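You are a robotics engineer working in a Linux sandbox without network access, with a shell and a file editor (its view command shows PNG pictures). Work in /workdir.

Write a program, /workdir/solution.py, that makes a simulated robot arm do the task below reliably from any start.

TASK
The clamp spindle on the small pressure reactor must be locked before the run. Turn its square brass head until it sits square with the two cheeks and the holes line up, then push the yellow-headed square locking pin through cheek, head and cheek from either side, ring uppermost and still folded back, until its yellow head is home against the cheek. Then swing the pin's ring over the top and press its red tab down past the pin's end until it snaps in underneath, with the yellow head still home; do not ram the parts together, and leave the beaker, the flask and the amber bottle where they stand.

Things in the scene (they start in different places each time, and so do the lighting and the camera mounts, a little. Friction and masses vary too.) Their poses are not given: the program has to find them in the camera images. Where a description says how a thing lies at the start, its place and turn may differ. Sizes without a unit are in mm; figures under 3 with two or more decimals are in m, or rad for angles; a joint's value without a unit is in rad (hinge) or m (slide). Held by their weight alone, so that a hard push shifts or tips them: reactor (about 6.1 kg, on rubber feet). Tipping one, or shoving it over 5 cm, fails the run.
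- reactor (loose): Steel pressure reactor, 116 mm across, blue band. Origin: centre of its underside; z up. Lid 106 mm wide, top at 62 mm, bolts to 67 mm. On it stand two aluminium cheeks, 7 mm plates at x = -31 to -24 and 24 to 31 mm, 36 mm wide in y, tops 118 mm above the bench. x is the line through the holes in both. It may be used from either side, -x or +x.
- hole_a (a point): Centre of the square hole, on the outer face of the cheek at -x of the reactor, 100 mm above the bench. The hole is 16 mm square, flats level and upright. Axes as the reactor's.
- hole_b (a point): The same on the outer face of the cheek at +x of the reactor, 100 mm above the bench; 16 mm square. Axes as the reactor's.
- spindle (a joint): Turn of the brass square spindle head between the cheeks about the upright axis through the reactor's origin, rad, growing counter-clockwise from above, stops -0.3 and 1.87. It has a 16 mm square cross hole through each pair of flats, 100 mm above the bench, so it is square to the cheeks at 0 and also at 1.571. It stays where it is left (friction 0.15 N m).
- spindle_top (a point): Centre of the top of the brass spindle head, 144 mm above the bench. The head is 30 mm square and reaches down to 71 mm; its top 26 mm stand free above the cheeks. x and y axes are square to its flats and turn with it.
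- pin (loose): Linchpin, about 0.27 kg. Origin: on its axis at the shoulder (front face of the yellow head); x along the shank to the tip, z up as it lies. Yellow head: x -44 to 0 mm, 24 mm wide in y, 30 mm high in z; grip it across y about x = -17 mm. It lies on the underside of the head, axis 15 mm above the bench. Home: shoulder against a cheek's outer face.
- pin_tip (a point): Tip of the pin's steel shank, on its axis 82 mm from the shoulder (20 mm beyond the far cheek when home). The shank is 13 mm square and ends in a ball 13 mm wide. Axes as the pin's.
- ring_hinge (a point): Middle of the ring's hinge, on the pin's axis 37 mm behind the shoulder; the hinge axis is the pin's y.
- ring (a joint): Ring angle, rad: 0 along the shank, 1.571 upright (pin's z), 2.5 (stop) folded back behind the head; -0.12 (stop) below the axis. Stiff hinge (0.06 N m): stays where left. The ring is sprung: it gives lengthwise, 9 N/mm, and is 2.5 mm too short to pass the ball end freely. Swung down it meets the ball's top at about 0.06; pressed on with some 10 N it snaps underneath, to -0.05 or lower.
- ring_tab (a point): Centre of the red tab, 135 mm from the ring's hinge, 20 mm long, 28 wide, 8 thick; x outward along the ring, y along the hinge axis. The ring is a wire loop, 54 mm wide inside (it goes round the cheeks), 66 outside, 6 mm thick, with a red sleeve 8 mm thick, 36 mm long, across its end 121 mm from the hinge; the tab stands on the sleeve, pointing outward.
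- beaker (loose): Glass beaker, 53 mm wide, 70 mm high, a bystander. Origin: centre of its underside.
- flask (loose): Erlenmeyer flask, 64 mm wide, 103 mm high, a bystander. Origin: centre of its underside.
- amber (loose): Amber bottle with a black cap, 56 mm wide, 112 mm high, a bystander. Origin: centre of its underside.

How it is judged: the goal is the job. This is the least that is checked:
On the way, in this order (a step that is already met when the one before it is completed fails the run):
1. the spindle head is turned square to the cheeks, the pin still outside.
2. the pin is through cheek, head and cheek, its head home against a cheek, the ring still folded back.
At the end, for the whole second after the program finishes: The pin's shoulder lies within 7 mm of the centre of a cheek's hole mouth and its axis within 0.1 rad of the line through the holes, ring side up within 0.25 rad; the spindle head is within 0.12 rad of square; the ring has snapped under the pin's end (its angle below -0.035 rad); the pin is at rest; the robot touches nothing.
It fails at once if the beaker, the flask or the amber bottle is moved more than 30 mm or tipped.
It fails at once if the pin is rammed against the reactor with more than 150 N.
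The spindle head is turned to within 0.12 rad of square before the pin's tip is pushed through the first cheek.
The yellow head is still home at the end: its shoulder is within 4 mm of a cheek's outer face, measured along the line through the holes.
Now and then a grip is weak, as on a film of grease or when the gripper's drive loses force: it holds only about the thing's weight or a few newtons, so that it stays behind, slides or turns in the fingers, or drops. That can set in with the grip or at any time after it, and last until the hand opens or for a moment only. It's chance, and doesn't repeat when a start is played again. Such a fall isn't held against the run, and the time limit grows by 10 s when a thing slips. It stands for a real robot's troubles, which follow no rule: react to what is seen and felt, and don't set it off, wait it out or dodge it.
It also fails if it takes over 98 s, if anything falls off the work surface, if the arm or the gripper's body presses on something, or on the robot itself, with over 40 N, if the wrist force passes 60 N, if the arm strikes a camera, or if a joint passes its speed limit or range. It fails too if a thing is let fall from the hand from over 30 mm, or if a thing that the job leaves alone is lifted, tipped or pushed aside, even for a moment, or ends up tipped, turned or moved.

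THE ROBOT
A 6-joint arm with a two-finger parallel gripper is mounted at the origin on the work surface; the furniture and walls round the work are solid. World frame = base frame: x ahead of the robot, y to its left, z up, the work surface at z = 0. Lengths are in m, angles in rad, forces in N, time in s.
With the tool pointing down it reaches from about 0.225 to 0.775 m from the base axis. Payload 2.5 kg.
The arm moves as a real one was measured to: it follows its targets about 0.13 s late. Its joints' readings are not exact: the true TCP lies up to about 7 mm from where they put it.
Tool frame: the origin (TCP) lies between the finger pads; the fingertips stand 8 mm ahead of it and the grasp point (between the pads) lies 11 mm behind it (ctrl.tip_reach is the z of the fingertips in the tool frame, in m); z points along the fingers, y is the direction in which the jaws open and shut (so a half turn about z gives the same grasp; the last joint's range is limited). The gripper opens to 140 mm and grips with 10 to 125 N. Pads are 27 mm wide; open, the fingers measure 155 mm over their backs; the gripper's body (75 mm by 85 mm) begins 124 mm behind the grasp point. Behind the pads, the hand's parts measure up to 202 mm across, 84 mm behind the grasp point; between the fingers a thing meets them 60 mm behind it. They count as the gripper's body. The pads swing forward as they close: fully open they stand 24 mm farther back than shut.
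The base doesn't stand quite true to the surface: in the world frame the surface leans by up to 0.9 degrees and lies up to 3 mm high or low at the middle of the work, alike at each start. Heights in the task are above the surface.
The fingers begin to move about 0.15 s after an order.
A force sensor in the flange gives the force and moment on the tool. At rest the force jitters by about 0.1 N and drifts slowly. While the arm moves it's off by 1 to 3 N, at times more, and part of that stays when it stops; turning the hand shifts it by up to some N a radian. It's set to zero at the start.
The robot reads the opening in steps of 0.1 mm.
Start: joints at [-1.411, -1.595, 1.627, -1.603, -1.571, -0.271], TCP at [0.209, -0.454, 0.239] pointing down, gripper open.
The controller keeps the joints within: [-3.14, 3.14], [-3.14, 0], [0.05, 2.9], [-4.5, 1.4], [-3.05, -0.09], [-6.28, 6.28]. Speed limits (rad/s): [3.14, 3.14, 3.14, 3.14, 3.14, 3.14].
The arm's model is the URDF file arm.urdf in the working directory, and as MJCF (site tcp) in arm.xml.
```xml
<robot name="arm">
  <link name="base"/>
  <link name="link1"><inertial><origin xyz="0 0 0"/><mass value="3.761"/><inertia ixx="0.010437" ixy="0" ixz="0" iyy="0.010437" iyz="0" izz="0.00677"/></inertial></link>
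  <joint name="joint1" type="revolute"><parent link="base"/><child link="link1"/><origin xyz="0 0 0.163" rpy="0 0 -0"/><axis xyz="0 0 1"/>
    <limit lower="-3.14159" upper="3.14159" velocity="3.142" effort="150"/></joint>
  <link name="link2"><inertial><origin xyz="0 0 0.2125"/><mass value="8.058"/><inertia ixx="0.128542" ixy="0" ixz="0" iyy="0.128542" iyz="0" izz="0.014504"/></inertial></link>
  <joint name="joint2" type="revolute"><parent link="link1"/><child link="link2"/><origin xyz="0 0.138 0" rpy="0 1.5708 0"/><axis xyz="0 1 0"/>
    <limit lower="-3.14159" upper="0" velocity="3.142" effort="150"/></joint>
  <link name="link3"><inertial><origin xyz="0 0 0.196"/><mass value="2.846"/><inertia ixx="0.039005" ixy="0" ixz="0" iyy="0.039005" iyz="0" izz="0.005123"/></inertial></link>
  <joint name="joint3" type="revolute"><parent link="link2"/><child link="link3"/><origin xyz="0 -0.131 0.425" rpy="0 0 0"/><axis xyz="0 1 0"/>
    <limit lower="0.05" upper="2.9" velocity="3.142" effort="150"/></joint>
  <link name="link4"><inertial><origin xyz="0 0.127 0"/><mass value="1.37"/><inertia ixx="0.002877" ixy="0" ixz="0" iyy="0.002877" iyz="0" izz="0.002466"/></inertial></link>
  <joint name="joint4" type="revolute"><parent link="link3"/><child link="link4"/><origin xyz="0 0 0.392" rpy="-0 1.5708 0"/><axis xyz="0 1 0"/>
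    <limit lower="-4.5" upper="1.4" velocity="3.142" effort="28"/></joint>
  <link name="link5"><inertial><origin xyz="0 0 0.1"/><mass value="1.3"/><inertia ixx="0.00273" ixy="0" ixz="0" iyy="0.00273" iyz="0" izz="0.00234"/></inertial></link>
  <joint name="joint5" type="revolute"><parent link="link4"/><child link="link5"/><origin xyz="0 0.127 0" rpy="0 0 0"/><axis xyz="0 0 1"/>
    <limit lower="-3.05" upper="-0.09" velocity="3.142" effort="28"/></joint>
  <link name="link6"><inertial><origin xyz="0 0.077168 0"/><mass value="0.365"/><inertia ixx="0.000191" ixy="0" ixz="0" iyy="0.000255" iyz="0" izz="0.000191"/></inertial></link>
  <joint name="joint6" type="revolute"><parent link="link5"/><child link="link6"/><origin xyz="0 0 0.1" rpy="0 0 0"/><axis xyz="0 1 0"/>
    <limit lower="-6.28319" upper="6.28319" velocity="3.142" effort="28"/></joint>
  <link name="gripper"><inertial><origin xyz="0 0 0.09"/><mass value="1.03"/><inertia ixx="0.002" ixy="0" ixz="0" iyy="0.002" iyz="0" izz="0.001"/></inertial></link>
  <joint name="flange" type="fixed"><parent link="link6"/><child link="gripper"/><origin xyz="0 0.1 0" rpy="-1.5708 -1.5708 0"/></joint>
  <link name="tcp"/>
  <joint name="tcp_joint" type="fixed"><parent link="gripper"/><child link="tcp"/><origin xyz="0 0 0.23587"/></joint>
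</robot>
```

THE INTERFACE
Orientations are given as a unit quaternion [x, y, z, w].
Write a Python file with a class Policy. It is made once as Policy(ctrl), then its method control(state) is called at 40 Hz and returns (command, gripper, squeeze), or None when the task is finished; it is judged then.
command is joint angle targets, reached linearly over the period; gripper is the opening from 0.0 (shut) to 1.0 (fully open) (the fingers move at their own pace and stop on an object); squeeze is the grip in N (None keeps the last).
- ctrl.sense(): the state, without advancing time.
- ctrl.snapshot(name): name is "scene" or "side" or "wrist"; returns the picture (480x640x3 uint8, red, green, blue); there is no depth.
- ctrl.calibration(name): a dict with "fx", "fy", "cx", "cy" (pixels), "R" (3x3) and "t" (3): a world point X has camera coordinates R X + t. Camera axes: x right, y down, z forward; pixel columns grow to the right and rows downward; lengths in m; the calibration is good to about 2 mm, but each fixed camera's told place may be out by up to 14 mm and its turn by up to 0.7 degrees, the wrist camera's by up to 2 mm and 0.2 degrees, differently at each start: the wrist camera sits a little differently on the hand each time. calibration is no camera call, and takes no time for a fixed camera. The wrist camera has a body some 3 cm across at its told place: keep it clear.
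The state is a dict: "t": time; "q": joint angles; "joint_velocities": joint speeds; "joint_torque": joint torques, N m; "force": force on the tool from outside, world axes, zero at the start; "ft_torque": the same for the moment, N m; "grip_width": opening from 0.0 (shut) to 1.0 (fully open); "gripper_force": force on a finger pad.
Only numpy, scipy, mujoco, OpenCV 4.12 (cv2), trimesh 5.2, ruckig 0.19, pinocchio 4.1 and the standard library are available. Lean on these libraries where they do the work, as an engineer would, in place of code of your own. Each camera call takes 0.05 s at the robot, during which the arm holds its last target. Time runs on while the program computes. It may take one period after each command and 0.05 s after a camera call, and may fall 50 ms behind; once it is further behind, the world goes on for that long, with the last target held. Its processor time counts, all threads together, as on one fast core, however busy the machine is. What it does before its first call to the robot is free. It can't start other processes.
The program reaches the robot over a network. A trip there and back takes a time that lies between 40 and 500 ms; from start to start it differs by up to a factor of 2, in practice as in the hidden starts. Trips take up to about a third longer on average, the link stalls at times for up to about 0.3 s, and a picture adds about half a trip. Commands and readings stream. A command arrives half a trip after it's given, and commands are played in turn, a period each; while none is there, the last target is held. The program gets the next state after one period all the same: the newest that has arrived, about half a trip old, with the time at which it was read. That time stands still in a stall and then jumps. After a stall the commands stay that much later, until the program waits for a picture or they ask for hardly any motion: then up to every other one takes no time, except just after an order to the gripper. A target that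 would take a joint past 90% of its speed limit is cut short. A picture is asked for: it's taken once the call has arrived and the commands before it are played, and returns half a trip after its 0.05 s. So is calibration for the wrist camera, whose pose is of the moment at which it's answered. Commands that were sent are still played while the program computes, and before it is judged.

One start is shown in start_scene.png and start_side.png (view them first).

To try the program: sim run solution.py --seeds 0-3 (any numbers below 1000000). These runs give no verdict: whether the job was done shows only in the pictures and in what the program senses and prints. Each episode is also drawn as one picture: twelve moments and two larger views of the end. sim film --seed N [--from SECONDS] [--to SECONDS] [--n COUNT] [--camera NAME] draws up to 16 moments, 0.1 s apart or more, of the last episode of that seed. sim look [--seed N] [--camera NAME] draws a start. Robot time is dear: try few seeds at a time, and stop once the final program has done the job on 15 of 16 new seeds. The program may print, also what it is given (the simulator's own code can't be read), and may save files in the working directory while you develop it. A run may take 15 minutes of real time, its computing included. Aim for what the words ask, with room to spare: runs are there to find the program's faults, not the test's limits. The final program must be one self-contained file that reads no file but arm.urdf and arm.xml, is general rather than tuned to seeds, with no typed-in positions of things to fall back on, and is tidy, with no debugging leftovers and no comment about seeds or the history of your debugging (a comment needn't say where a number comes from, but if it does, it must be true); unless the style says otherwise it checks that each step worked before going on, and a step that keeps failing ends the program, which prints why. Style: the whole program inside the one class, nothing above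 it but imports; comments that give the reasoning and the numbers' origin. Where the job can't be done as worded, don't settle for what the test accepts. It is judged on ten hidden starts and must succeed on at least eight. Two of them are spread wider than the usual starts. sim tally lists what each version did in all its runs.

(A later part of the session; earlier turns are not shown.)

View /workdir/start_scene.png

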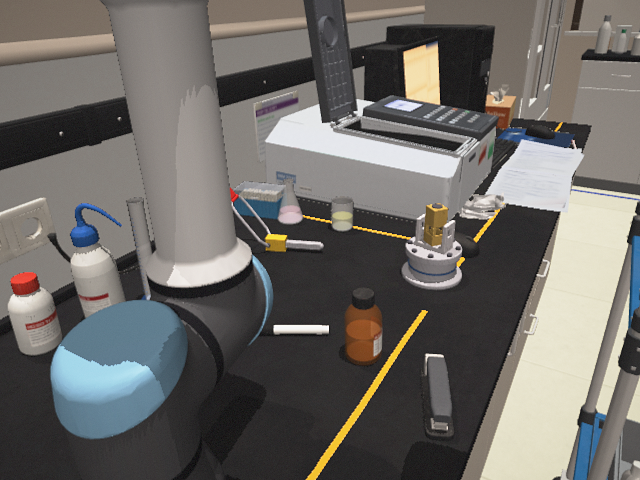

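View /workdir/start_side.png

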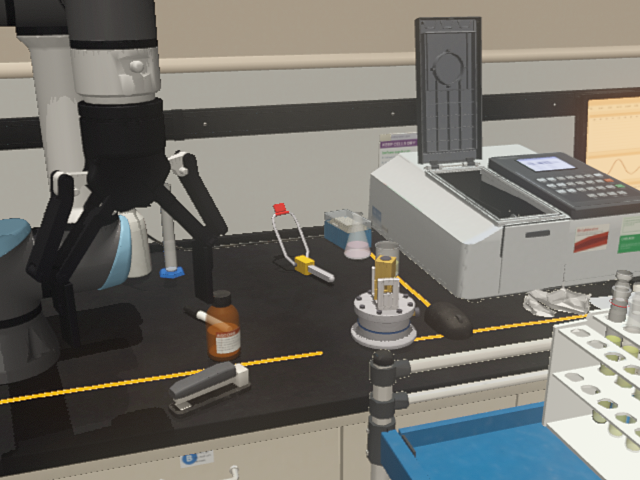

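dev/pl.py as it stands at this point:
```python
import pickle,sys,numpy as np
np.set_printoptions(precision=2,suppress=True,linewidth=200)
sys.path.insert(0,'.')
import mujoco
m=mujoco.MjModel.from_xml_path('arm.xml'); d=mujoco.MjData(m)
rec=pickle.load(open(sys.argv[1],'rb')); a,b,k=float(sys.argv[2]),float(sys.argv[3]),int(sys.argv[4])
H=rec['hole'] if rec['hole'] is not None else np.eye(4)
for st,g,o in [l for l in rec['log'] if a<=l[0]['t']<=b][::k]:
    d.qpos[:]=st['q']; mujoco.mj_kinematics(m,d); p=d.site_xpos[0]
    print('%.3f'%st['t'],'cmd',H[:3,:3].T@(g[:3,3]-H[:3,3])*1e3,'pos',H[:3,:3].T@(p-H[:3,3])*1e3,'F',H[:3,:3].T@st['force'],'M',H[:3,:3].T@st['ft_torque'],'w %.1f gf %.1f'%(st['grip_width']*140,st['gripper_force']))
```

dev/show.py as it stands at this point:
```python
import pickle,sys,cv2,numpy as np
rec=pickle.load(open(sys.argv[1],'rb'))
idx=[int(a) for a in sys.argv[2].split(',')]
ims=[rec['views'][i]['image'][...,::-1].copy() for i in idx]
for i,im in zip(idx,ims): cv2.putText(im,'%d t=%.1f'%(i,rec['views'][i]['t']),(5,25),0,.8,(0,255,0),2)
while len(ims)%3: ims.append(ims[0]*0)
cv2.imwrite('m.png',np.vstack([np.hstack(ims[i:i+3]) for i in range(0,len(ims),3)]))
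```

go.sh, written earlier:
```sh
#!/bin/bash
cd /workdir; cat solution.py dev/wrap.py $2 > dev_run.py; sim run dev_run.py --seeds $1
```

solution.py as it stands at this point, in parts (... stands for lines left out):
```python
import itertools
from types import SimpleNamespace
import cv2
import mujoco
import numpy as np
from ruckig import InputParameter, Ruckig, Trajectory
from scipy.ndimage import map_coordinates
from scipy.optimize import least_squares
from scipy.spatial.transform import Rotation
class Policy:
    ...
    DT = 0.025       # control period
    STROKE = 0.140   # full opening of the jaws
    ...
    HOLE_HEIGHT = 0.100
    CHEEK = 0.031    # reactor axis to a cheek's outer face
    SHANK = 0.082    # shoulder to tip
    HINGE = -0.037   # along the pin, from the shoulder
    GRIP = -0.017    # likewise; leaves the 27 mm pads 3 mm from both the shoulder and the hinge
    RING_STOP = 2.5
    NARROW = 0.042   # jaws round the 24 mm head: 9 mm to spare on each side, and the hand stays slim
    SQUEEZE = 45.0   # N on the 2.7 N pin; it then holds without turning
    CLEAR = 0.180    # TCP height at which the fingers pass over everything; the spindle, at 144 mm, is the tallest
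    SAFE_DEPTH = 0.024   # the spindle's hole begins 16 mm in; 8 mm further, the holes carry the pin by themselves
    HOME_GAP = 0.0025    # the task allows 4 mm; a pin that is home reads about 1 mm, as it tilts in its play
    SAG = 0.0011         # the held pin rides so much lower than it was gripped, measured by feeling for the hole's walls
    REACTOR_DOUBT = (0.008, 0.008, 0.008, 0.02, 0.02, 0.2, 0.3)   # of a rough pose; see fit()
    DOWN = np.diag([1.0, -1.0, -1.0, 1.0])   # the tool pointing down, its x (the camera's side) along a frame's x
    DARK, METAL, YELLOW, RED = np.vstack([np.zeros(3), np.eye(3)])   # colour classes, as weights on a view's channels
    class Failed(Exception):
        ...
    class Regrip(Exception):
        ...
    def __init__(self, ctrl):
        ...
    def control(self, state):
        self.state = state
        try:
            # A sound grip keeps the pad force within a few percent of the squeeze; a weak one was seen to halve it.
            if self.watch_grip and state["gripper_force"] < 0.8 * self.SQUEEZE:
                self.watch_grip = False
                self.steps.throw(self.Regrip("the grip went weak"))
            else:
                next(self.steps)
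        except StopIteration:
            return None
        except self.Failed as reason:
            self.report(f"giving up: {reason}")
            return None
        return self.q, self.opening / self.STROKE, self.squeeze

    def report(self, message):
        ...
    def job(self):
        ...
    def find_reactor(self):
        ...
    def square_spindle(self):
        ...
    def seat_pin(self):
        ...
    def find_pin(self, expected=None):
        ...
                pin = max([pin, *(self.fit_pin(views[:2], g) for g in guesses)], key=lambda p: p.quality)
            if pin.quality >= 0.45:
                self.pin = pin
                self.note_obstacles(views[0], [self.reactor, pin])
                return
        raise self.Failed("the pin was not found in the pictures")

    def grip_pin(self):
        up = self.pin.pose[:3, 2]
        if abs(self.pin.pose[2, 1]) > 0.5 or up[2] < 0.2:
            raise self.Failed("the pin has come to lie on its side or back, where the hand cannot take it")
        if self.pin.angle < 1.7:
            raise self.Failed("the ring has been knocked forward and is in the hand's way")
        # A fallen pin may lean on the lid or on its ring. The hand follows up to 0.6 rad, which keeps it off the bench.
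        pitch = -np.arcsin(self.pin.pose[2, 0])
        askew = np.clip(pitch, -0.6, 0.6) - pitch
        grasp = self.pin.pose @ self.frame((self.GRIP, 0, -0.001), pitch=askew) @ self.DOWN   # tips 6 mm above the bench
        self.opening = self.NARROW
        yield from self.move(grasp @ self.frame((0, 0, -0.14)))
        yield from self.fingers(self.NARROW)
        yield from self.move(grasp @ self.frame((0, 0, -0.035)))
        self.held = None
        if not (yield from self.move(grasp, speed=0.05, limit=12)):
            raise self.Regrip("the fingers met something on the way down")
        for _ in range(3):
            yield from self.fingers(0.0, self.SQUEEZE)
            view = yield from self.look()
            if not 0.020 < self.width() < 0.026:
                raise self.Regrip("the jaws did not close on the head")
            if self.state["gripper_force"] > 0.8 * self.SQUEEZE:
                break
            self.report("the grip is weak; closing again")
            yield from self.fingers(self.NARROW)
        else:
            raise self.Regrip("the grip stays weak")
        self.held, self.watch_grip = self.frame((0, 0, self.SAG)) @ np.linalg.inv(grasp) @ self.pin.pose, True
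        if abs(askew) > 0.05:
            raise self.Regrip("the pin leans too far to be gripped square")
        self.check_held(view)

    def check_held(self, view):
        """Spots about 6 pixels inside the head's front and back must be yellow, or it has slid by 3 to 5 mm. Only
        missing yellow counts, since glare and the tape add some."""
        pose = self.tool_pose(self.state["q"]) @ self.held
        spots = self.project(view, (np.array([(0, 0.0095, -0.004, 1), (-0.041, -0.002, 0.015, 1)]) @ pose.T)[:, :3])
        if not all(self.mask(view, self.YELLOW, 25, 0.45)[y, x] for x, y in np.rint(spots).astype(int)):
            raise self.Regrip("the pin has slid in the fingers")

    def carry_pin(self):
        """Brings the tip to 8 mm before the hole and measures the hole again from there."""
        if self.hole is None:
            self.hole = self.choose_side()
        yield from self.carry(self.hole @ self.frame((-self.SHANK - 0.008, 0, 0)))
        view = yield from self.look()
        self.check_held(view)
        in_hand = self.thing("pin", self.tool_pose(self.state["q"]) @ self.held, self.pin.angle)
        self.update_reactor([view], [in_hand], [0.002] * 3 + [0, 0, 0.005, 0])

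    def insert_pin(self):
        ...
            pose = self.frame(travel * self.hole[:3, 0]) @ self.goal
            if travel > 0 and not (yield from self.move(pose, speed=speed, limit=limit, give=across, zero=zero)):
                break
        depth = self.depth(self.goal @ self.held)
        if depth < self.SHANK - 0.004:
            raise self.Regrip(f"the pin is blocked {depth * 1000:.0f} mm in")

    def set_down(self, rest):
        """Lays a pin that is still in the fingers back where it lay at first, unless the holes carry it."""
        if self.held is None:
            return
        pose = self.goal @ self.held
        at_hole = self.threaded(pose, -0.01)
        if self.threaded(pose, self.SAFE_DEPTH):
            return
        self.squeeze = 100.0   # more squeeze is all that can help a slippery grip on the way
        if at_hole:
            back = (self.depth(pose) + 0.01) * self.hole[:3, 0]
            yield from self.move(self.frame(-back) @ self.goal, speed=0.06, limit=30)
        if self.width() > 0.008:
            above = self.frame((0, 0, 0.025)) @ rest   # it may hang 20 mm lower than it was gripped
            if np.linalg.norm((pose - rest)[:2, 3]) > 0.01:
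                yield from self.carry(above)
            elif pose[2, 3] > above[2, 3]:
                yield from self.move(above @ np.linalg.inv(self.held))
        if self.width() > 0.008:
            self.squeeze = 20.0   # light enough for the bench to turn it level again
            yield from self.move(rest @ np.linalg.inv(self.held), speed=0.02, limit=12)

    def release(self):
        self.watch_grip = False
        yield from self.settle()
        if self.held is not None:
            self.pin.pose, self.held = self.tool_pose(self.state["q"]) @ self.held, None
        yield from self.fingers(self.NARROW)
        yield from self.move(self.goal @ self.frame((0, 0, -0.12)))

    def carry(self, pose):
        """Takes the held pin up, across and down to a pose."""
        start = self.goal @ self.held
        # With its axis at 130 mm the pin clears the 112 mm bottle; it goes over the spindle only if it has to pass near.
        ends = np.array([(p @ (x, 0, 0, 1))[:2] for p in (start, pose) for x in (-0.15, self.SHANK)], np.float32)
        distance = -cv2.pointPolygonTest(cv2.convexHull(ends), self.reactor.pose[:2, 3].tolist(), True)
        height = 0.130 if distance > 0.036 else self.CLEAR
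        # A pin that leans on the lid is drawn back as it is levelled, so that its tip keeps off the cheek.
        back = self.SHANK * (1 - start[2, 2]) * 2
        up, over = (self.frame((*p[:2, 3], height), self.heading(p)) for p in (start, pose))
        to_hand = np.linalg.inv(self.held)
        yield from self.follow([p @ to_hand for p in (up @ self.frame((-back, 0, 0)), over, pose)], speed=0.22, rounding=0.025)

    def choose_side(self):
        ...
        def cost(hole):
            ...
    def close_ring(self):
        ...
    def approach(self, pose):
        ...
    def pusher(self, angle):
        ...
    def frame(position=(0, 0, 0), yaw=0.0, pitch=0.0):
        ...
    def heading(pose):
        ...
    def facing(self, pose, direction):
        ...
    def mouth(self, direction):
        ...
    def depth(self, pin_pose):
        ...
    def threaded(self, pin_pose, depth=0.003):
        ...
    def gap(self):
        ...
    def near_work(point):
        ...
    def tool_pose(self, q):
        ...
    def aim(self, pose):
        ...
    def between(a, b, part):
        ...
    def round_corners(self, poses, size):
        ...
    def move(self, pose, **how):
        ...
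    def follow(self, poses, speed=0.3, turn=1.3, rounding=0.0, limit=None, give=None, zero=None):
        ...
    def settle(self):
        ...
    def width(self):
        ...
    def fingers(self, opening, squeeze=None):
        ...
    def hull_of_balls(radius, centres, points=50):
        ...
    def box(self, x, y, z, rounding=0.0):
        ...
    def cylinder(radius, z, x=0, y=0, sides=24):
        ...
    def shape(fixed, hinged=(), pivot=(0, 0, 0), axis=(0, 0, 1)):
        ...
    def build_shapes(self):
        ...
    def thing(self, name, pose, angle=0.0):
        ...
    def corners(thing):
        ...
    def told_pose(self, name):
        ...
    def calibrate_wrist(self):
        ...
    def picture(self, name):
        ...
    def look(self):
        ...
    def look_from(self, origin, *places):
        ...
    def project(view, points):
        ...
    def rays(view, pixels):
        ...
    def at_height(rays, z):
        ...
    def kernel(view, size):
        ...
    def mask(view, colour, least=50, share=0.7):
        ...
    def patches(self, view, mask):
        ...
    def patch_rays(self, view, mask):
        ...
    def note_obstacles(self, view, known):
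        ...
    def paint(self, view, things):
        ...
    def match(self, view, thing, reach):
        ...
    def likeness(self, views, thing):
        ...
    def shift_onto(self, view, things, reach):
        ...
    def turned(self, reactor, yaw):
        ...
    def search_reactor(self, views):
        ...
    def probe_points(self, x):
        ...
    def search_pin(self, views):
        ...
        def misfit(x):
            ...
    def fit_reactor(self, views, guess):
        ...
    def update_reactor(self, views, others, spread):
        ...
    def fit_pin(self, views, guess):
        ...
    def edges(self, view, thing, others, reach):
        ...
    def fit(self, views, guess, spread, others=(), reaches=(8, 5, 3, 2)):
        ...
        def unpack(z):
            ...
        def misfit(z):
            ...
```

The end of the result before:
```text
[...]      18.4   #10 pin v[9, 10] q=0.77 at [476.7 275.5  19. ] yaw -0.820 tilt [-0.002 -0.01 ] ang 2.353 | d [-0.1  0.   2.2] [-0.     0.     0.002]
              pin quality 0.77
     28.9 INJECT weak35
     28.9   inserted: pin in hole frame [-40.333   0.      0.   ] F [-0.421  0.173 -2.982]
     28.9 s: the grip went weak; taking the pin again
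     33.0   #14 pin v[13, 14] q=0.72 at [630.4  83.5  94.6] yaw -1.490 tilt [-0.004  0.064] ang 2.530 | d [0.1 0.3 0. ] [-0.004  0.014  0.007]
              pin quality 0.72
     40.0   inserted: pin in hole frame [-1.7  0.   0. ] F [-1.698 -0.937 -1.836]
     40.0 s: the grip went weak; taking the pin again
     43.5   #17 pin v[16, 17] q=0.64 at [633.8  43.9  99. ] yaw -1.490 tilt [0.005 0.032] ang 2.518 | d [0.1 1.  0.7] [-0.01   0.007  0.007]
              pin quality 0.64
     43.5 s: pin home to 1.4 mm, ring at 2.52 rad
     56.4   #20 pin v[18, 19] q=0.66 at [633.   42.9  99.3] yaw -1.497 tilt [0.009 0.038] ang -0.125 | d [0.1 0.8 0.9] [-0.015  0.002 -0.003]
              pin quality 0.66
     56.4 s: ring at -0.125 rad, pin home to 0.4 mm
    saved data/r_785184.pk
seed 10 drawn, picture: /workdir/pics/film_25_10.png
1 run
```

```bash
cd /workdir; cp data/r_073634.pk data/lean8.pk; cp data/r_909534.pk data/lean9.pk; python dev/pl.py data/lean8.pk 34.5 37 5; python dev/pl.py data/r_785184.pk 39 40.6 2;  python dev/show.py data/lean8.pk 13,14,15,16,17,20
```

View /workdir/m.png

```text
34.508 cmd [-89.04  -0.   -44.74] pos [-108.9     0.26  -16.57] F [-2.01  0.01  1.99] M [0.03 1.14 0.03] w 42.0 gf 0.0
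34.625 cmd [-88.79  -0.   -45.1 ] pos [-95.75  -0.14 -35.42] F [-2.07 -0.54 -1.33] M [0.01 1.13 0.02] w 42.0 gf 0.0
34.758 cmd [-88.05   0.   -46.16] pos [-89.85  -0.21 -43.7 ] F [-2.54 -0.13  0.85] M [0.03 1.14 0.02] w 42.0 gf 0.0
34.858 cmd [-85.62   0.02 -49.63] pos [-88.94  -0.08 -44.92] F [-2.64 -0.24  1.12] M [0.02 1.14 0.02] w 42.0 gf 0.0
35.008 cmd [-82.13   0.05 -54.64] pos [-87.69   0.05 -46.66] F [-2.5  -0.05  1.53] M [0.02 1.15 0.02] w 42.0 gf 0.0
35.125 cmd [-78.55   0.07 -59.76] pos [-85.38   0.09 -49.96] F [-2.78  0.12  0.46] M [0.02 1.14 0.03] w 42.0 gf 0.0
35.242 cmd [-74.97   0.1  -64.89] pos [-82.28   0.04 -54.46] F [-2.23 -0.68  1.05] M [0.03 1.13 0.02] w 42.0 gf 0.0
35.383 cmd [-71.53   0.12 -69.81] pos [-78.44   0.09 -59.92] F [-2.7  -0.45  1.63] M [0.02 1.14 0.02] w 42.0 gf 0.0
35.492 cmd [-69.33   0.14 -72.96] pos [-75.38   0.11 -64.31] F [-2.78  0.1   1.16] M [0.02 1.14 0.02] w 42.0 gf 0.0
35.625 cmd [-68.77   0.14 -73.76] pos [-71.82   0.14 -69.39] F [-2.02 -0.53  0.48] M [0.01 1.13 0.02] w 42.0 gf 0.0
35.742 cmd [-68.77   0.14 -73.77] pos [-69.75   0.07 -72.41] F [-2.87 -0.77  0.92] M [0.02 1.15 0.03] w 42.0 gf 0.0
35.883 cmd [-68.77   0.14 -73.77] pos [-68.9    0.09 -73.62] F [-2.43  0.13  1.5 ] M [0.02 1.15 0.02] w 42.0 gf 0.0
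36.000 cmd [-68.77   0.14 -73.77] pos [-68.77   0.17 -73.7 ] F [-4.09  1.    6.69] M [0.12 0.76 0.1 ] w 28.9 gf 40.2
36.125 cmd [-68.77   0.14 -73.77] pos [-68.73   0.25 -73.56] F [-2.99 -0.57  3.81] M [-0.06  0.86 -0.03] w 28.1 gf 43.9
36.450 cmd [-68.77   0.14 -73.77] pos [-68.72   0.27 -73.55] F [-3.41 -0.46  3.71] M [-0.06  0.86 -0.03] w 28.1 gf 43.9
36.567 cmd [-68.77   0.14 -73.77] pos [-68.72   0.26 -73.55] F [-3.21 -0.47  3.84] M [-0.07  0.86 -0.02] w 28.1 gf 43.9
36.708 cmd [-68.77   0.14 -73.77] pos [-68.75   0.23 -73.61] F [-2.9  -0.28  0.6 ] M [0.05 1.39 0.03] w 32.2 gf 1.6
36.825 cmd [-69.63   0.13 -72.54] pos [-68.78   0.14 -73.75] F [-2.57 -0.33  1.86] M [0.03 1.15 0.03] w 42.0 gf 0.0
36.942 cmd [-77.89   0.07 -60.71] pos [-68.84   0.13 -73.73] F [-2.34 -0.47  1.93] M [0.03 1.15 0.03] w 42.0 gf 0.0
39.008 cmd [-25.53   0.95  -0.59] pos [-30.87   0.72  -0.97] F [-0.88 -0.1  -3.27] M [ 0.02  0.05 -0.03] w 22.1 gf 45.5
39.058 cmd [-24.53   0.95  -0.59] pos [-29.88   0.72  -0.98] F [-0.85 -0.63 -3.36] M [ 0.02  0.03 -0.02] w 22.1 gf 45.5
39.100 cmd [-23.55   0.95  -0.59] pos [-29.05   0.73  -0.96] F [-0.69 -0.41 -2.78] M [ 0.01  0.02 -0.02] w 22.1 gf 45.5
39.150 cmd [-22.67   0.94  -0.59] pos [-28.04   0.74  -0.95] F [-0.52 -0.27 -2.82] M [ 0.02  0.01 -0.  ] w 22.1 gf 45.5
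39.208 cmd [-21.95   0.94  -0.59] pos [-26.87   0.74  -0.94] F [-0.75 -0.28 -2.85] M [ 0.02  0.01 -0.01] w 22.1 gf 45.5
39.258 cmd [-21.43   0.94  -0.59] pos [-25.86   0.74  -0.94] F [-0.82 -0.92 -3.53] M [ 0.03 -0.02 -0.  ] w 22.1 gf 45.5
39.308 cmd [-21.11   0.94  -0.59] pos [-24.87   0.73  -0.94] F [-1.15 -0.87 -3.33] M [ 0.03 -0.04 -0.01] w 22.1 gf 45.5
39.350 cmd [-20.96   0.94  -0.59] pos [-24.06   0.74  -0.93] F [-1.43 -0.35 -2.98] M [ 0.02 -0.05 -0.03] w 22.1 gf 45.5
39.400 cmd [-20.93   0.94  -0.59] pos [-23.17   0.75  -0.91] F [-1.6   0.1  -2.86] M [ 0.   -0.05 -0.04] w 22.1 gf 45.5
39.433 cmd [-20.93   0.94  -0.59] pos [-22.66   0.74  -0.91] F [-1.11 -0.08 -2.94] M [ 0.01 -0.07 -0.03] w 22.1 gf 45.5
39.508 cmd [-20.92   0.94  -0.59] pos [-21.74   0.75  -0.9 ] F [-0.89 -0.34 -2.98] M [ 0.03 -0.07 -0.03] w 22.1 gf 45.5
39.558 cmd [-20.87   0.94  -0.59] pos [-21.35   0.74  -0.91] F [-0.64  0.04 -2.65] M [ 0.02 -0.07 -0.02] w 22.1 gf 45.5
39.592 cmd [-20.77   0.94  -0.59] pos [-21.19   0.74  -0.91] F [-0.58 -0.35 -2.87] M [ 0.02 -0.06 -0.02] w 22.1 gf 45.5
39.650 cmd [-20.61   0.94  -0.59] pos [-21.05   0.74  -0.91] F [-1.02 -0.43 -3.29] M [ 0.04 -0.06 -0.01] w 22.1 gf 45.5
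39.700 cmd [-20.39   0.94  -0.59] pos [-20.99   0.75  -0.91] F [-0.69 -0.47 -3.21] M [ 0.03 -0.05 -0.01] w 22.1 gf 45.5
39.758 cmd [-20.12   0.94  -0.59] pos [-20.94   0.74  -0.9 ] F [-0.51 -0.28 -3.12] M [ 0.03 -0.05 -0.01] w 22.1 gf 45.5
39.808 cmd [-19.83   0.94  -0.59] pos [-20.85   0.74  -0.9 ] F [-0.8  -0.4  -3.14] M [ 0.04 -0.05 -0.  ] w 22.1 gf 45.5
39.850 cmd [-19.53   0.94  -0.59] pos [-20.75   0.74  -0.89] F [-1.01 -0.42 -3.22] M [ 0.03 -0.04 -0.01] w 22.1 gf 45.5
39.892 cmd [-19.23   0.93  -0.59] pos [-20.61   0.74  -0.9 ] F [-0.58 -0.75 -3.35] M [ 0.03 -0.04 -0.01] w 22.1 gf 45.5
39.958 cmd [-18.93   0.93  -0.59] pos [-20.33   0.74  -0.9 ] F [-1.19 -0.59 -3.02] M [ 0.02 -0.02 -0.02] w 22.1 gf 44.7
39.992 cmd [-18.63   0.93  -0.59] pos [-20.17   0.73  -0.91] F [-0.88 -0.59 -3.22] M [ 0.05 -0.05 -0.01] w 22.1 gf 44.1
40.050 cmd [-18.63   0.93  -0.59] pos [-19.87   0.77  -0.86] F [-1.18 -0.41 -2.17] M [ 0.01  0.11 -0.02] w 22.8 gf 26.4
40.108 cmd [-18.63   0.93  -0.59] pos [-19.55   0.78  -0.83] F [-0.63  0.09 -2.35] M [ 0.01  0.12 -0.01] w 22.9 gf 24.2
40.150 cmd [-18.63   0.93  -0.59] pos [-19.3    0.79  -0.83] F [-0.9   0.18 -2.36] M [ 0.02  0.11 -0.02] w 22.9 gf 24.0
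40.208 cmd [-18.63   0.93  -0.59] pos [-19.     0.79  -0.82] F [-0.6   0.15 -2.29] M [ 0.02  0.1  -0.02] w 22.9 gf 24.0
40.250 cmd [-18.63   0.93  -0.59] pos [-18.87   0.8   -0.81] F [-1.15  0.03 -2.06] M [ 0.01  0.11 -0.02] w 22.9 gf 24.0
40.308 cmd [-18.63   0.93  -0.59] pos [-18.79   0.79  -0.81] F [-0.91  0.36 -2.09] M [ 0.01  0.12 -0.02] w 22.9 gf 24.0
40.358 cmd [-18.63   0.93  -0.59] pos [-18.74   0.81  -0.79] F [-1.28  0.24 -2.06] M [ 0.02  0.12 -0.02] w 22.9 gf 24.0
40.408 cmd [-18.63   0.93  -0.59] pos [-18.73   0.8   -0.8 ] F [-1.08  0.23 -2.22] M [ 0.02  0.11 -0.01] w 22.9 gf 24.0
40.442 cmd [-18.63   0.93  -0.59] pos [-18.73   0.8   -0.81] F [-1.1   0.1  -2.37] M [ 0.02  0.12 -0.02] w 22.9 gf 24.0
40.500 cmd [-18.63   0.93  -0.59] pos [-18.73   0.8   -0.79] F [-0.69 -0.15 -1.33] M [-0.02  0.01 -0.02] w 23.9 gf 7.3
40.558 cmd [-18.63   0.93  -0.59] pos [-18.65   0.91  -0.67] F [-0.68  0.14 -0.08] M [ 0.02 -0.01 -0.02] w 37.0 gf 0.0
```

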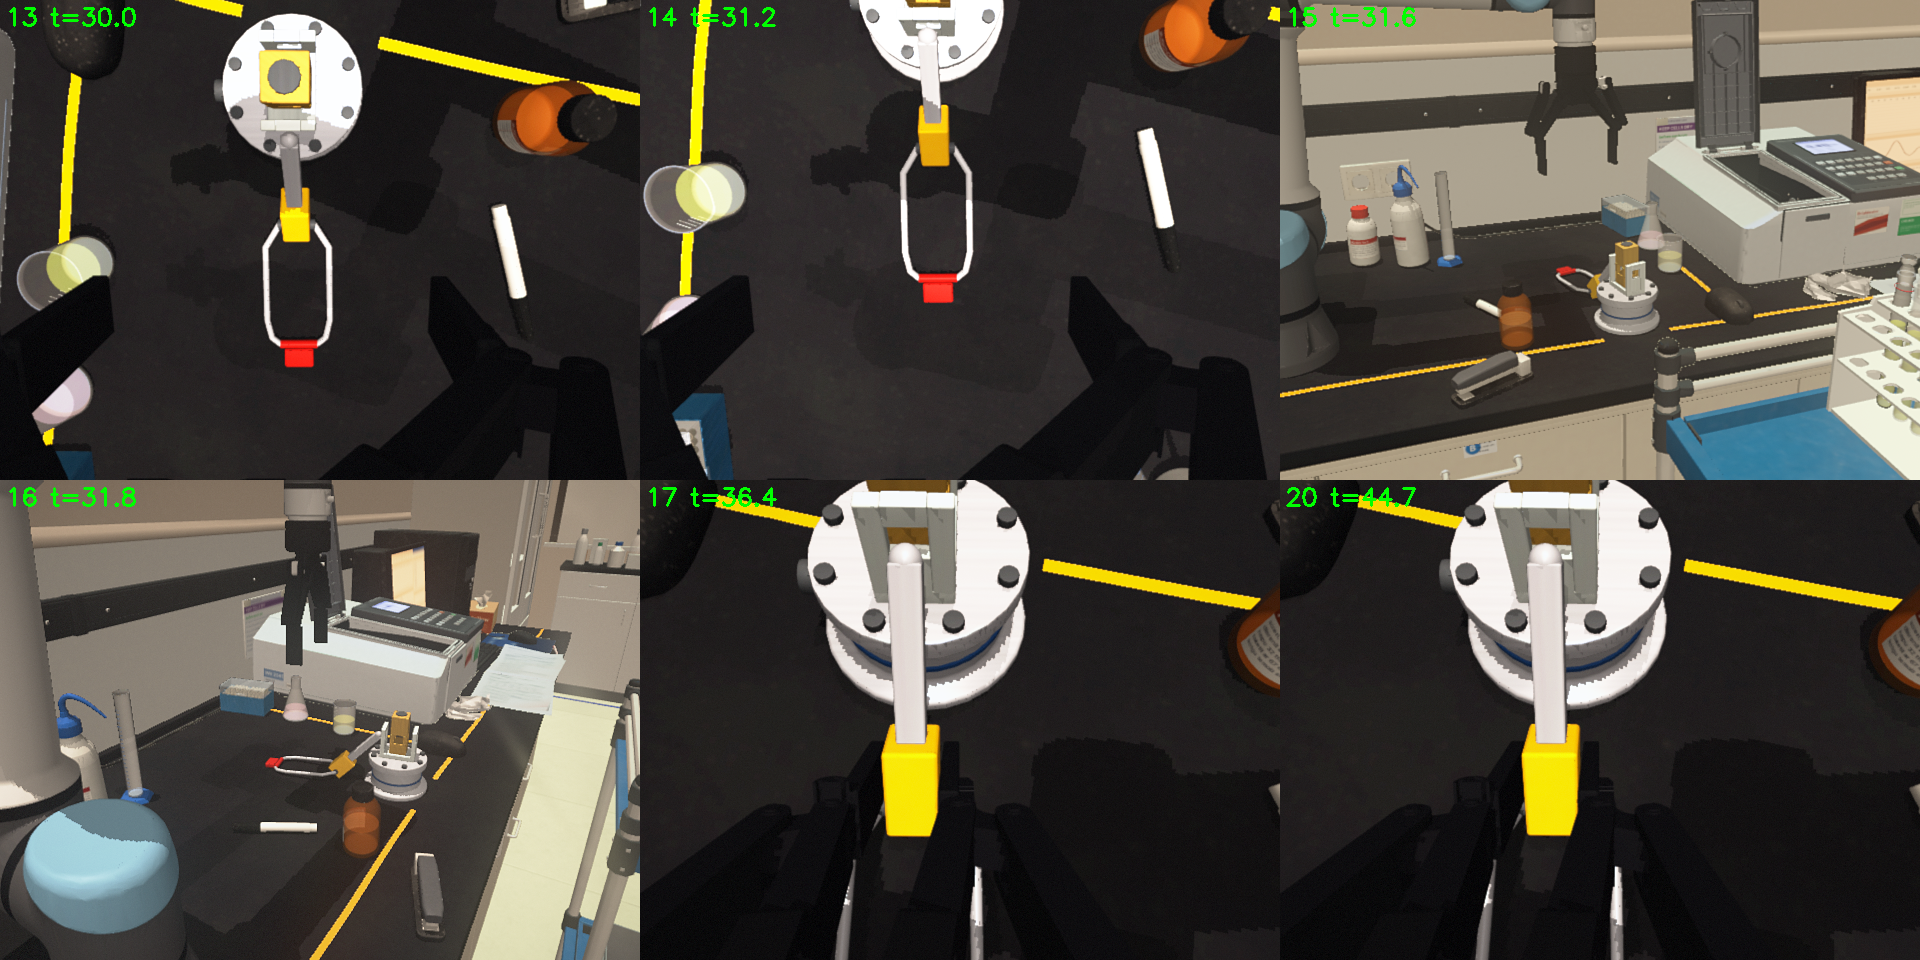

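```bash
cd /workdir; python - <<'E'
s=open('solution.py').read()
def rep(a,b):
    global s
    assert s.count(a)==1,(s.count(a),a); s=s.replace(a,b)
a=s.index('    def grip_pin'); b=s.index('    def check_held')
s=s[:a]+'''    def grip_pin(self):
        if abs(self.pin.pose[2, 1]) > 0.5 or self.pin.pose[2, 2] < 0.2:
            raise self.Failed("the pin has come to lie on its side or back, where the hand cannot take it")
        if self.pin.angle < 1.7:
            raise self.Failed("the ring has been knocked forward and is in the hand's way")
        # A fallen pin may lean on the lid or on its ring. The hand follows it up to 0.6 rad, which keeps its body off
        # the bench, and grips 6 mm farther from the hinge. That grip serves only to lay the pin flat again.
        pitch = -np.arcsin(self.pin.pose[2, 0])
        leaning = self.pin.pose[2, 2] < np.cos(0.15) and not self.threaded(self.pin.pose)
        place = (self.GRIP + 0.006 * leaning, 0, -0.001)   # the fingertips stop 6 mm above the head's underside
        grasp = self.pin.pose @ self.frame(place, pitch=np.clip(pitch, -0.6, 0.6) - pitch) @ self.DOWN
        self.opening = self.NARROW
        yield from self.move(grasp @ self.frame((0, 0, -0.14)))
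        yield from self.fingers(self.NARROW)
        yield from self.move(grasp @ self.frame((0, 0, -0.035)))
        if not (yield from self.move(grasp, speed=0.05, limit=12)):
            raise self.Regrip("the fingers met something on the way down")
        for _ in range(3):
            yield from self.fingers(0.0, self.SQUEEZE)
            view = yield from self.look()
            if not 0.020 < self.width() < (0.032 if leaning else 0.026):   # the head reads 22 mm, the hinge 28 mm
                raise self.Regrip("the jaws did not close on the head")
            if self.grip_is_firm():
                break
            self.report("the grip is weak; closing again")
            yield from self.fingers(self.NARROW)
        else:
            raise self.Regrip("the grip stays weak")
        self.held = self.frame((0, 0, self.SAG)) @ np.linalg.inv(grasp) @ self.pin.pose
        if leaning:
            raise self.Regrip("the pin does not lie flat")
        self.watch_grip = True
        self.check_held(view)

    def grip_is_firm(self):
        """A sound grip keeps the pad force within a few percent of the squeeze; weak ones were seen at half or less."""
        return self.state["gripper_force"] > 0.8 * self.SQUEEZE

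'''+s[b:]
rep('''            # A sound grip keeps the pad force within a few percent of the squeeze; a weak one was seen to halve it.
            if self.watch_grip and state["gripper_force"] < 0.8 * self.SQUEEZE:
                self.watch_grip = False
''','''            if self.watch_grip and not self.grip_is_firm():
''')
rep('''        yield from self.carry(self.hole @ self.frame((-self.SHANK - 0.008, 0, 0)))
''','''        if not (yield from self.carry(self.hole @ self.frame((-self.SHANK - 0.008, 0, 0)))):
            raise self.Regrip("the pin met something on the way")
''')
rep('''        yield from self.follow([p @ to_hand for p in (up @ self.frame((-back, 0, 0)), over, pose)], speed=0.22, rounding=0.025)
''','''        path = [p @ to_hand for p in (up @ self.frame((-back, 0, 0)), over, pose)]
        return (yield from self.follow(path, speed=0.22, rounding=0.025, limit=20))
''')
rep('"""Takes the held pin up, across and down to a pose."""','"""Takes the held pin up, across and down to a pose. Returns False if it meets something."""')
a=s.index('    def set_down'); b=s.index('    def release')
s=s[:a]+'''    def set_down(self, rest):
        """Lays a pin that is still in the fingers back where it lay at first, unless the holes carry it."""
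        if self.held is None or self.threaded(self.tool_pose(self.state["q"]) @ self.held, self.SAFE_DEPTH):
            return
        self.squeeze = 100.0   # more squeeze is all that can help a slippery grip on the way
        pose, to_hand = self.goal @ self.held, np.linalg.inv(self.held)
        if self.threaded(pose, -0.01):
            back = (self.depth(pose) + 0.01) * self.hole[:3, 0]
            yield from self.move(self.frame(-back) @ self.goal, speed=0.06, limit=30)
        above = self.frame((0, 0, 0.025)) @ rest   # it may hang 20 mm lower than it was gripped
        if self.width() > 0.002:   # else the jaws have shut on nothing
            if np.linalg.norm((pose - rest)[:2, 3]) > 0.01:
                yield from self.carry(above)
            elif pose[2, 3] > above[2, 3]:
                yield from self.move(above @ to_hand, speed=0.15, limit=20)
        if self.width() > 0.002:
            yield from self.move(rest @ to_hand, speed=0.02, limit=12)

'''+s[b:]
open('solution.py','w').write(s)
E
f(){ sed "s/@M@/$1/" dev/fault_t.py > dev/fault.py; dev/go.sh $2 dev/fault.py | grep -v "printed\|pin quality"; }; f open12 8; f carry 11; f far 12; f weak12 13
```

```text
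seed 8: ran (104.78 s, 4.4 s of it while the program computed)
  peaks (forces smoothed over 0.04 s; joint_speed as a share of its limit): {'wrist_N': 34.24, 'joint_speed': 0.4}
     14.0 s: spindle square to -0.000 rad
     18.0   #9 pin v[9, 10] q=0.80 at [465.  248.1  19.2] yaw -1.845 tilt [ 0.003 -0.013] ang 2.307 | d [ 0.7 -0.8 -2.1] [ 0.003  0.044 -0.014]
     18.0   #10 pin v[9, 10] q=0.80 at [465.  248.1  19.4] yaw -1.845 tilt [ 0.003 -0.009] ang 2.304 | d [ 0.  -0.   2.4] [ 0. -0. -0.]
     24.5   inserted: pin in hole frame [-90.091  -0.33   -0.4  ] F [-0.723 -0.185 -1.579]
     24.5 s: the grip went weak; taking the pin again
     32.7   #12 pin v[13, 14] q=0.80 at [465.  247.5  19.3] yaw -1.843 tilt [ 0.003 -0.008] ang 2.341 | d [-0.8  0.7 -3.8] [-0.001 -0.001  0.002]
     32.7   #13 pin v[13, 14] q=0.80 at [465.  247.5  19.3] yaw -1.843 tilt [ 0.003 -0.009] ang 2.342 | d [0.  0.  1.4] [-0.  0.  0.]
     41.3 INJECT open12
     41.6   inserted: pin in hole frame [-59.833  -0.     -0.001] F [-1.914 -0.564 -1.305]
     41.6 s: the grip went weak; taking the pin again
     46.4   #15 pin v[17, 18] q=0.20 at [545.8  35.9  55.4] yaw -1.333 tilt [-0.092  0.458] ang 2.081 | d [ -2.6   2.3 -45.4] [-0.009 -0.496  0.028]
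     47.0   #16 pin v[17, 18] q=0.79 at [548.8  26.6  36.1] yaw -1.326 tilt [-0.167  0.657] ang 2.422 | d [ 4.2  1.3 -0.9] [0.028 0.104 0.011]
     47.0   #17 pin v[17, 18] q=0.79 at [549.   26.   36.4] yaw -1.323 tilt [-0.159  0.635] ang 2.464 | d [ 4.6  1.5 -1.3] [0.024 0.157 0.011]
     47.0   #18 pin v[17, 18] q=0.77 at [549.   26.   36.4] yaw -1.323 tilt [-0.158  0.634] ang 2.466 | d [-0.2 -1.3  0.1] [ 0.003 -0.075 -0.028]
     47.0   #19 pin v[17, 18] q=0.78 at [548.8  26.7  36.3] yaw -1.326 tilt [-0.169  0.661] ang 2.416 | d [ -6.8  -1.  -10.8] [ 0.007  0.176 -0.034]
     51.5 s: the pin does not lie flat; taking the pin again
     60.4   #20 pin v[22, 23] q=0.82 at [463.4 242.4  19. ] yaw -1.841 tilt [ 0.   -0.02] ang 2.510 | d [ 1.2  0.3 -0.1] [0.    0.012 0.004]
     60.4   #21 pin v[22, 23] q=0.82 at [463.3 242.3  19.5] yaw -1.842 tilt [ 0.003 -0.009] ang 2.500 | d [ 0.1 -0.   1.8] [ 0. -0. -0.]
     65.3 s: the grip went weak; taking the pin again
     72.8   #22 pin v[25, 26] q=0.81 at [464.7 247.4  18.9] yaw -1.842 tilt [-0.   -0.02] ang 2.508 | d [-2.3  0.8 -4.9] [0.    0.011 0.003]
     72.8   #23 pin v[25, 26] q=0.80 at [464.7 247.2  19.5] yaw -1.843 tilt [ 0.003 -0.009] ang 2.499 | d [ 0.1 -0.   1.7] [-0. -0. -0.]
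     86.1   inserted: pin in hole frame [-0.272 -0.128 -0.438] F [-10.985  -0.368  -1.432]
     90.2   #27 pin v[29, 30] q=0.59 at [559.5 -39.3  98.6] yaw -1.363 tilt [0.    0.036] ang 2.513 | d [0.  0.7 0.8] [-0.006  0.004  0.005]
     90.2 s: pin home to 1.3 mm, ring at 2.51 rad
    saved data/r_073634.pk
    103.2   #30 pin v[31, 32] q=0.56 at [558.8 -40.2  98.7] yaw -1.371 tilt [0.008 0.036] ang -0.114 | d [0.1 0.6 1. ] [-0.014  0.005 -0.004]
    103.2 s: ring at -0.114 rad, pin home to 0.4 mm
    saved data/r_073634.pk
seed 8 drawn, picture: /workdir/pics/film_26_8.png
1 run
seed 11: ran (62.15 s, 4.24 s of it while the program computed)
  peaks (forces smoothed over 0.04 s; joint_speed as a share of its limit): {'wrist_N': 14.05, 'joint_speed': 0.44}
     13.8 s: spindle square to 0.002 rad
     17.9   #9 pin v[9, 10] q=0.80 at [437.4 272.9  20.3] yaw -2.088 tilt [0.016 0.006] ang 2.427 | d [2.1 3.8 3. ] [-0.152  0.017  0.114]
     17.9   #10 pin v[9, 10] q=0.79 at [437.5 272.8  19.8] yaw -2.089 tilt [ 0.003 -0.008] ang 2.444 | d [0.1 0.1 2.8] [-0.    -0.    -0.001]
     22.5 INJECT carry
     22.9 s: the grip went weak; taking the pin again
     28.4   #11 pin v[12, 13] q=0.01 at [410.8 265.1  51.2] yaw -1.965 tilt [0.292 0.077] ang 2.696 | d [ 1.6 -4.   6.3] [-0.223 -0.21   0.099]
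     29.0   #12 pin v[12, 13] q=0.80 at [454.2 101.8  16.3] yaw -1.646 tilt [ 0.011 -0.025] ang 2.508 | d [ 0.2 -3.1  4.6] [-0.027  0.    -0.04 ]
     29.0   #13 pin v[12, 13] q=0.78 at [454.1 101.8  16.6] yaw -1.652 tilt [ 0.003 -0.008] ang 2.491 | d [-0.  -0.1  1. ] [ 0.    -0.    -0.006]
     29.0   #14 pin v[12, 13] q=0.79 at [454.2 101.8  16.3] yaw -1.646 tilt [ 0.012 -0.025] ang 2.508 | d [ 0.7  0.9 -1.4] [-0.017  0.012  0.007]
     29.0   #15 pin v[12, 13] q=0.78 at [454.1 101.8  16.6] yaw -1.652 tilt [ 0.003 -0.008] ang 2.491 | d [-0.  -0.1  1. ] [-0.     0.    -0.006]
     29.0   #16 pin v[12, 13] q=0.79 at [454.2 101.8  16.3] yaw -1.646 tilt [ 0.012 -0.026] ang 2.509 | d [ 0.1 -0.7 -2.9] [-0.016  0.016 -0.012]
     29.0   #17 pin v[12, 13] q=0.78 at [454.1 101.8  16.6] yaw -1.651 tilt [ 0.003 -0.008] ang 2.491 | d [-0.  -0.1  1. ] [ 0.    -0.    -0.006]
     29.0   #18 pin v[12, 13] q=0.00 at [ 426.4 -111.6   21.6] yaw 1.017 tilt [-0.861  0.385] ang 1.930 | d [ 0. -0. -0.] [0. 0. 0.]
     43.8   inserted: pin in hole frame [-0.446 -0.141 -0.481] F [-10.318  -0.697  -0.698]
     47.9   #22 pin v[18, 19] q=0.68 at [490.  -56.1  98.2] yaw -1.356 tilt [-0.003  0.036] ang 2.520 | d [0.1 0.6 0.3] [-0.003  0.003  0.003]
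     47.9 s: pin home to 1.5 mm, ring at 2.52 rad
     60.6   #25 pin v[20, 21] q=0.60 at [489.4 -57.   98.7] yaw -1.360 tilt [0.011 0.039] ang -0.115 | d [0.1 0.5 0.9] [-0.018  0.004 -0.002]
     60.6 s: ring at -0.115 rad, pin home to 0.7 mm
    saved data/r_834493.pk
seed 11 drawn, picture: /workdir/pics/film_27_11.png
1 run
seed 12: ran (54.12 s, 2.45 s of it while the program computed)
  peaks (forces smoothed over 0.04 s; joint_speed as a share of its limit): {'wrist_N': 14.34, 'joint_speed': 0.53}
     14.2 s: spindle square to 0.005 rad
     18.2   #9 pin v[9, 10] q=0.80 at [520.  160.1  18.1] yaw -1.649 tilt [-0.     0.003] ang 2.427 | d [-0.2 -0.5  0.1] [ 0.002 -0.003 -0.025]
     18.2   #10 pin v[9, 10] q=0.81 at [520.  160.1  17.6] yaw -1.649 tilt [-0.002 -0.008] ang 2.437 | d [-0.1  0.   2.5] [-0.  0.  0.]
     21.8 s: the grip is weak; closing again
     35.2   inserted: pin in hole frame [ 0.117  0.216 -0.294] F [-11.08   -1.674  -4.309]
     39.4   #14 pin v[14, 15] q=0.49 at [ 584.6 -157.    96.3] yaw 1.354 tilt [-0.021 -0.049] ang 2.532 | d [0.1 1.2 0.8] [-0.01   0.005  0.008]
     39.4 s: pin home to 1.3 mm, ring at 2.53 rad
     52.6   #17 pin v[16, 17] q=0.56 at [ 585.1 -156.3   97.1] yaw 1.350 tilt [-0.029 -0.046] ang -0.120 | d [0.1 1.3 0.8] [-0.018  0.006  0.003]
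     52.6 s: ring at -0.120 rad, pin home to 0.4 mm
    saved data/r_880357.pk
seed 12 drawn, picture: /workdir/pics/film_28_12.png
1 run
seed 13: ran (66.53 s, 2.48 s of it while the program computed)
  peaks (forces smoothed over 0.04 s; joint_speed as a share of its limit): {'wrist_N': 14.25, 'joint_speed': 0.47}
     13.2 s: spindle square to 0.007 rad
     16.9   #9 pin v[9, 10] q=0.79 at [507.  249.   19.2] yaw -1.035 tilt [-0.005  0.   ] ang 2.477 | d [0.4 1.4 1.2] [ 0.001 -0.01   0.024]
     16.9   #10 pin v[9, 10] q=0.79 at [507.  249.   18.7] yaw -1.034 tilt [ 0.002 -0.008] ang 2.487 | d [-0.1  0.   2.1] [-0.     0.     0.001]
     26.2 INJECT weak12
     26.2   inserted: pin in hole frame [-65.333   0.     -0.   ] F [-2.131  1.097 -3.441]
     26.2 s: the grip went weak; taking the pin again
     34.6   #12 pin v[13, 14] q=0.75 at [506.7 249.   19.6] yaw -1.037 tilt [-0.009  0.007] ang 2.470 | d [ 0.7 -0.   1.1] [ 0.003 -0.018 -0.003]
     34.6   #13 pin v[13, 14] q=0.74 at [506.7 249.   18.8] yaw -1.036 tilt [ 0.002 -0.008] ang 2.488 | d [-0.   0.   0.9] [-0.    -0.     0.001]
     48.1   inserted: pin in hole frame [ 0.643 -0.246 -0.326] F [-12.004   1.948  -2.486]
     51.9   #17 pin v[17, 18] q=0.72 at [616.8  25.4  98.6] yaw -1.734 tilt [0.011 0.033] ang 2.514 | d [ 0.1 -0.2  0.5] [-0.002  0.006  0.003]
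     51.9 s: pin home to 1.3 mm, ring at 2.51 rad
     64.9   #20 pin v[19, 20] q=0.66 at [616.2  24.6  99.2] yaw -1.738 tilt [0.013 0.036] ang -0.125 | d [ 0.2 -0.3  0.9] [-0.004  0.004 -0.002]
     64.9 s: ring at -0.125 rad, pin home to 0.4 mm
    saved data/r_978434.pk
seed 13 drawn, picture: /workdir/pics/film_29_13.png
1 run
```

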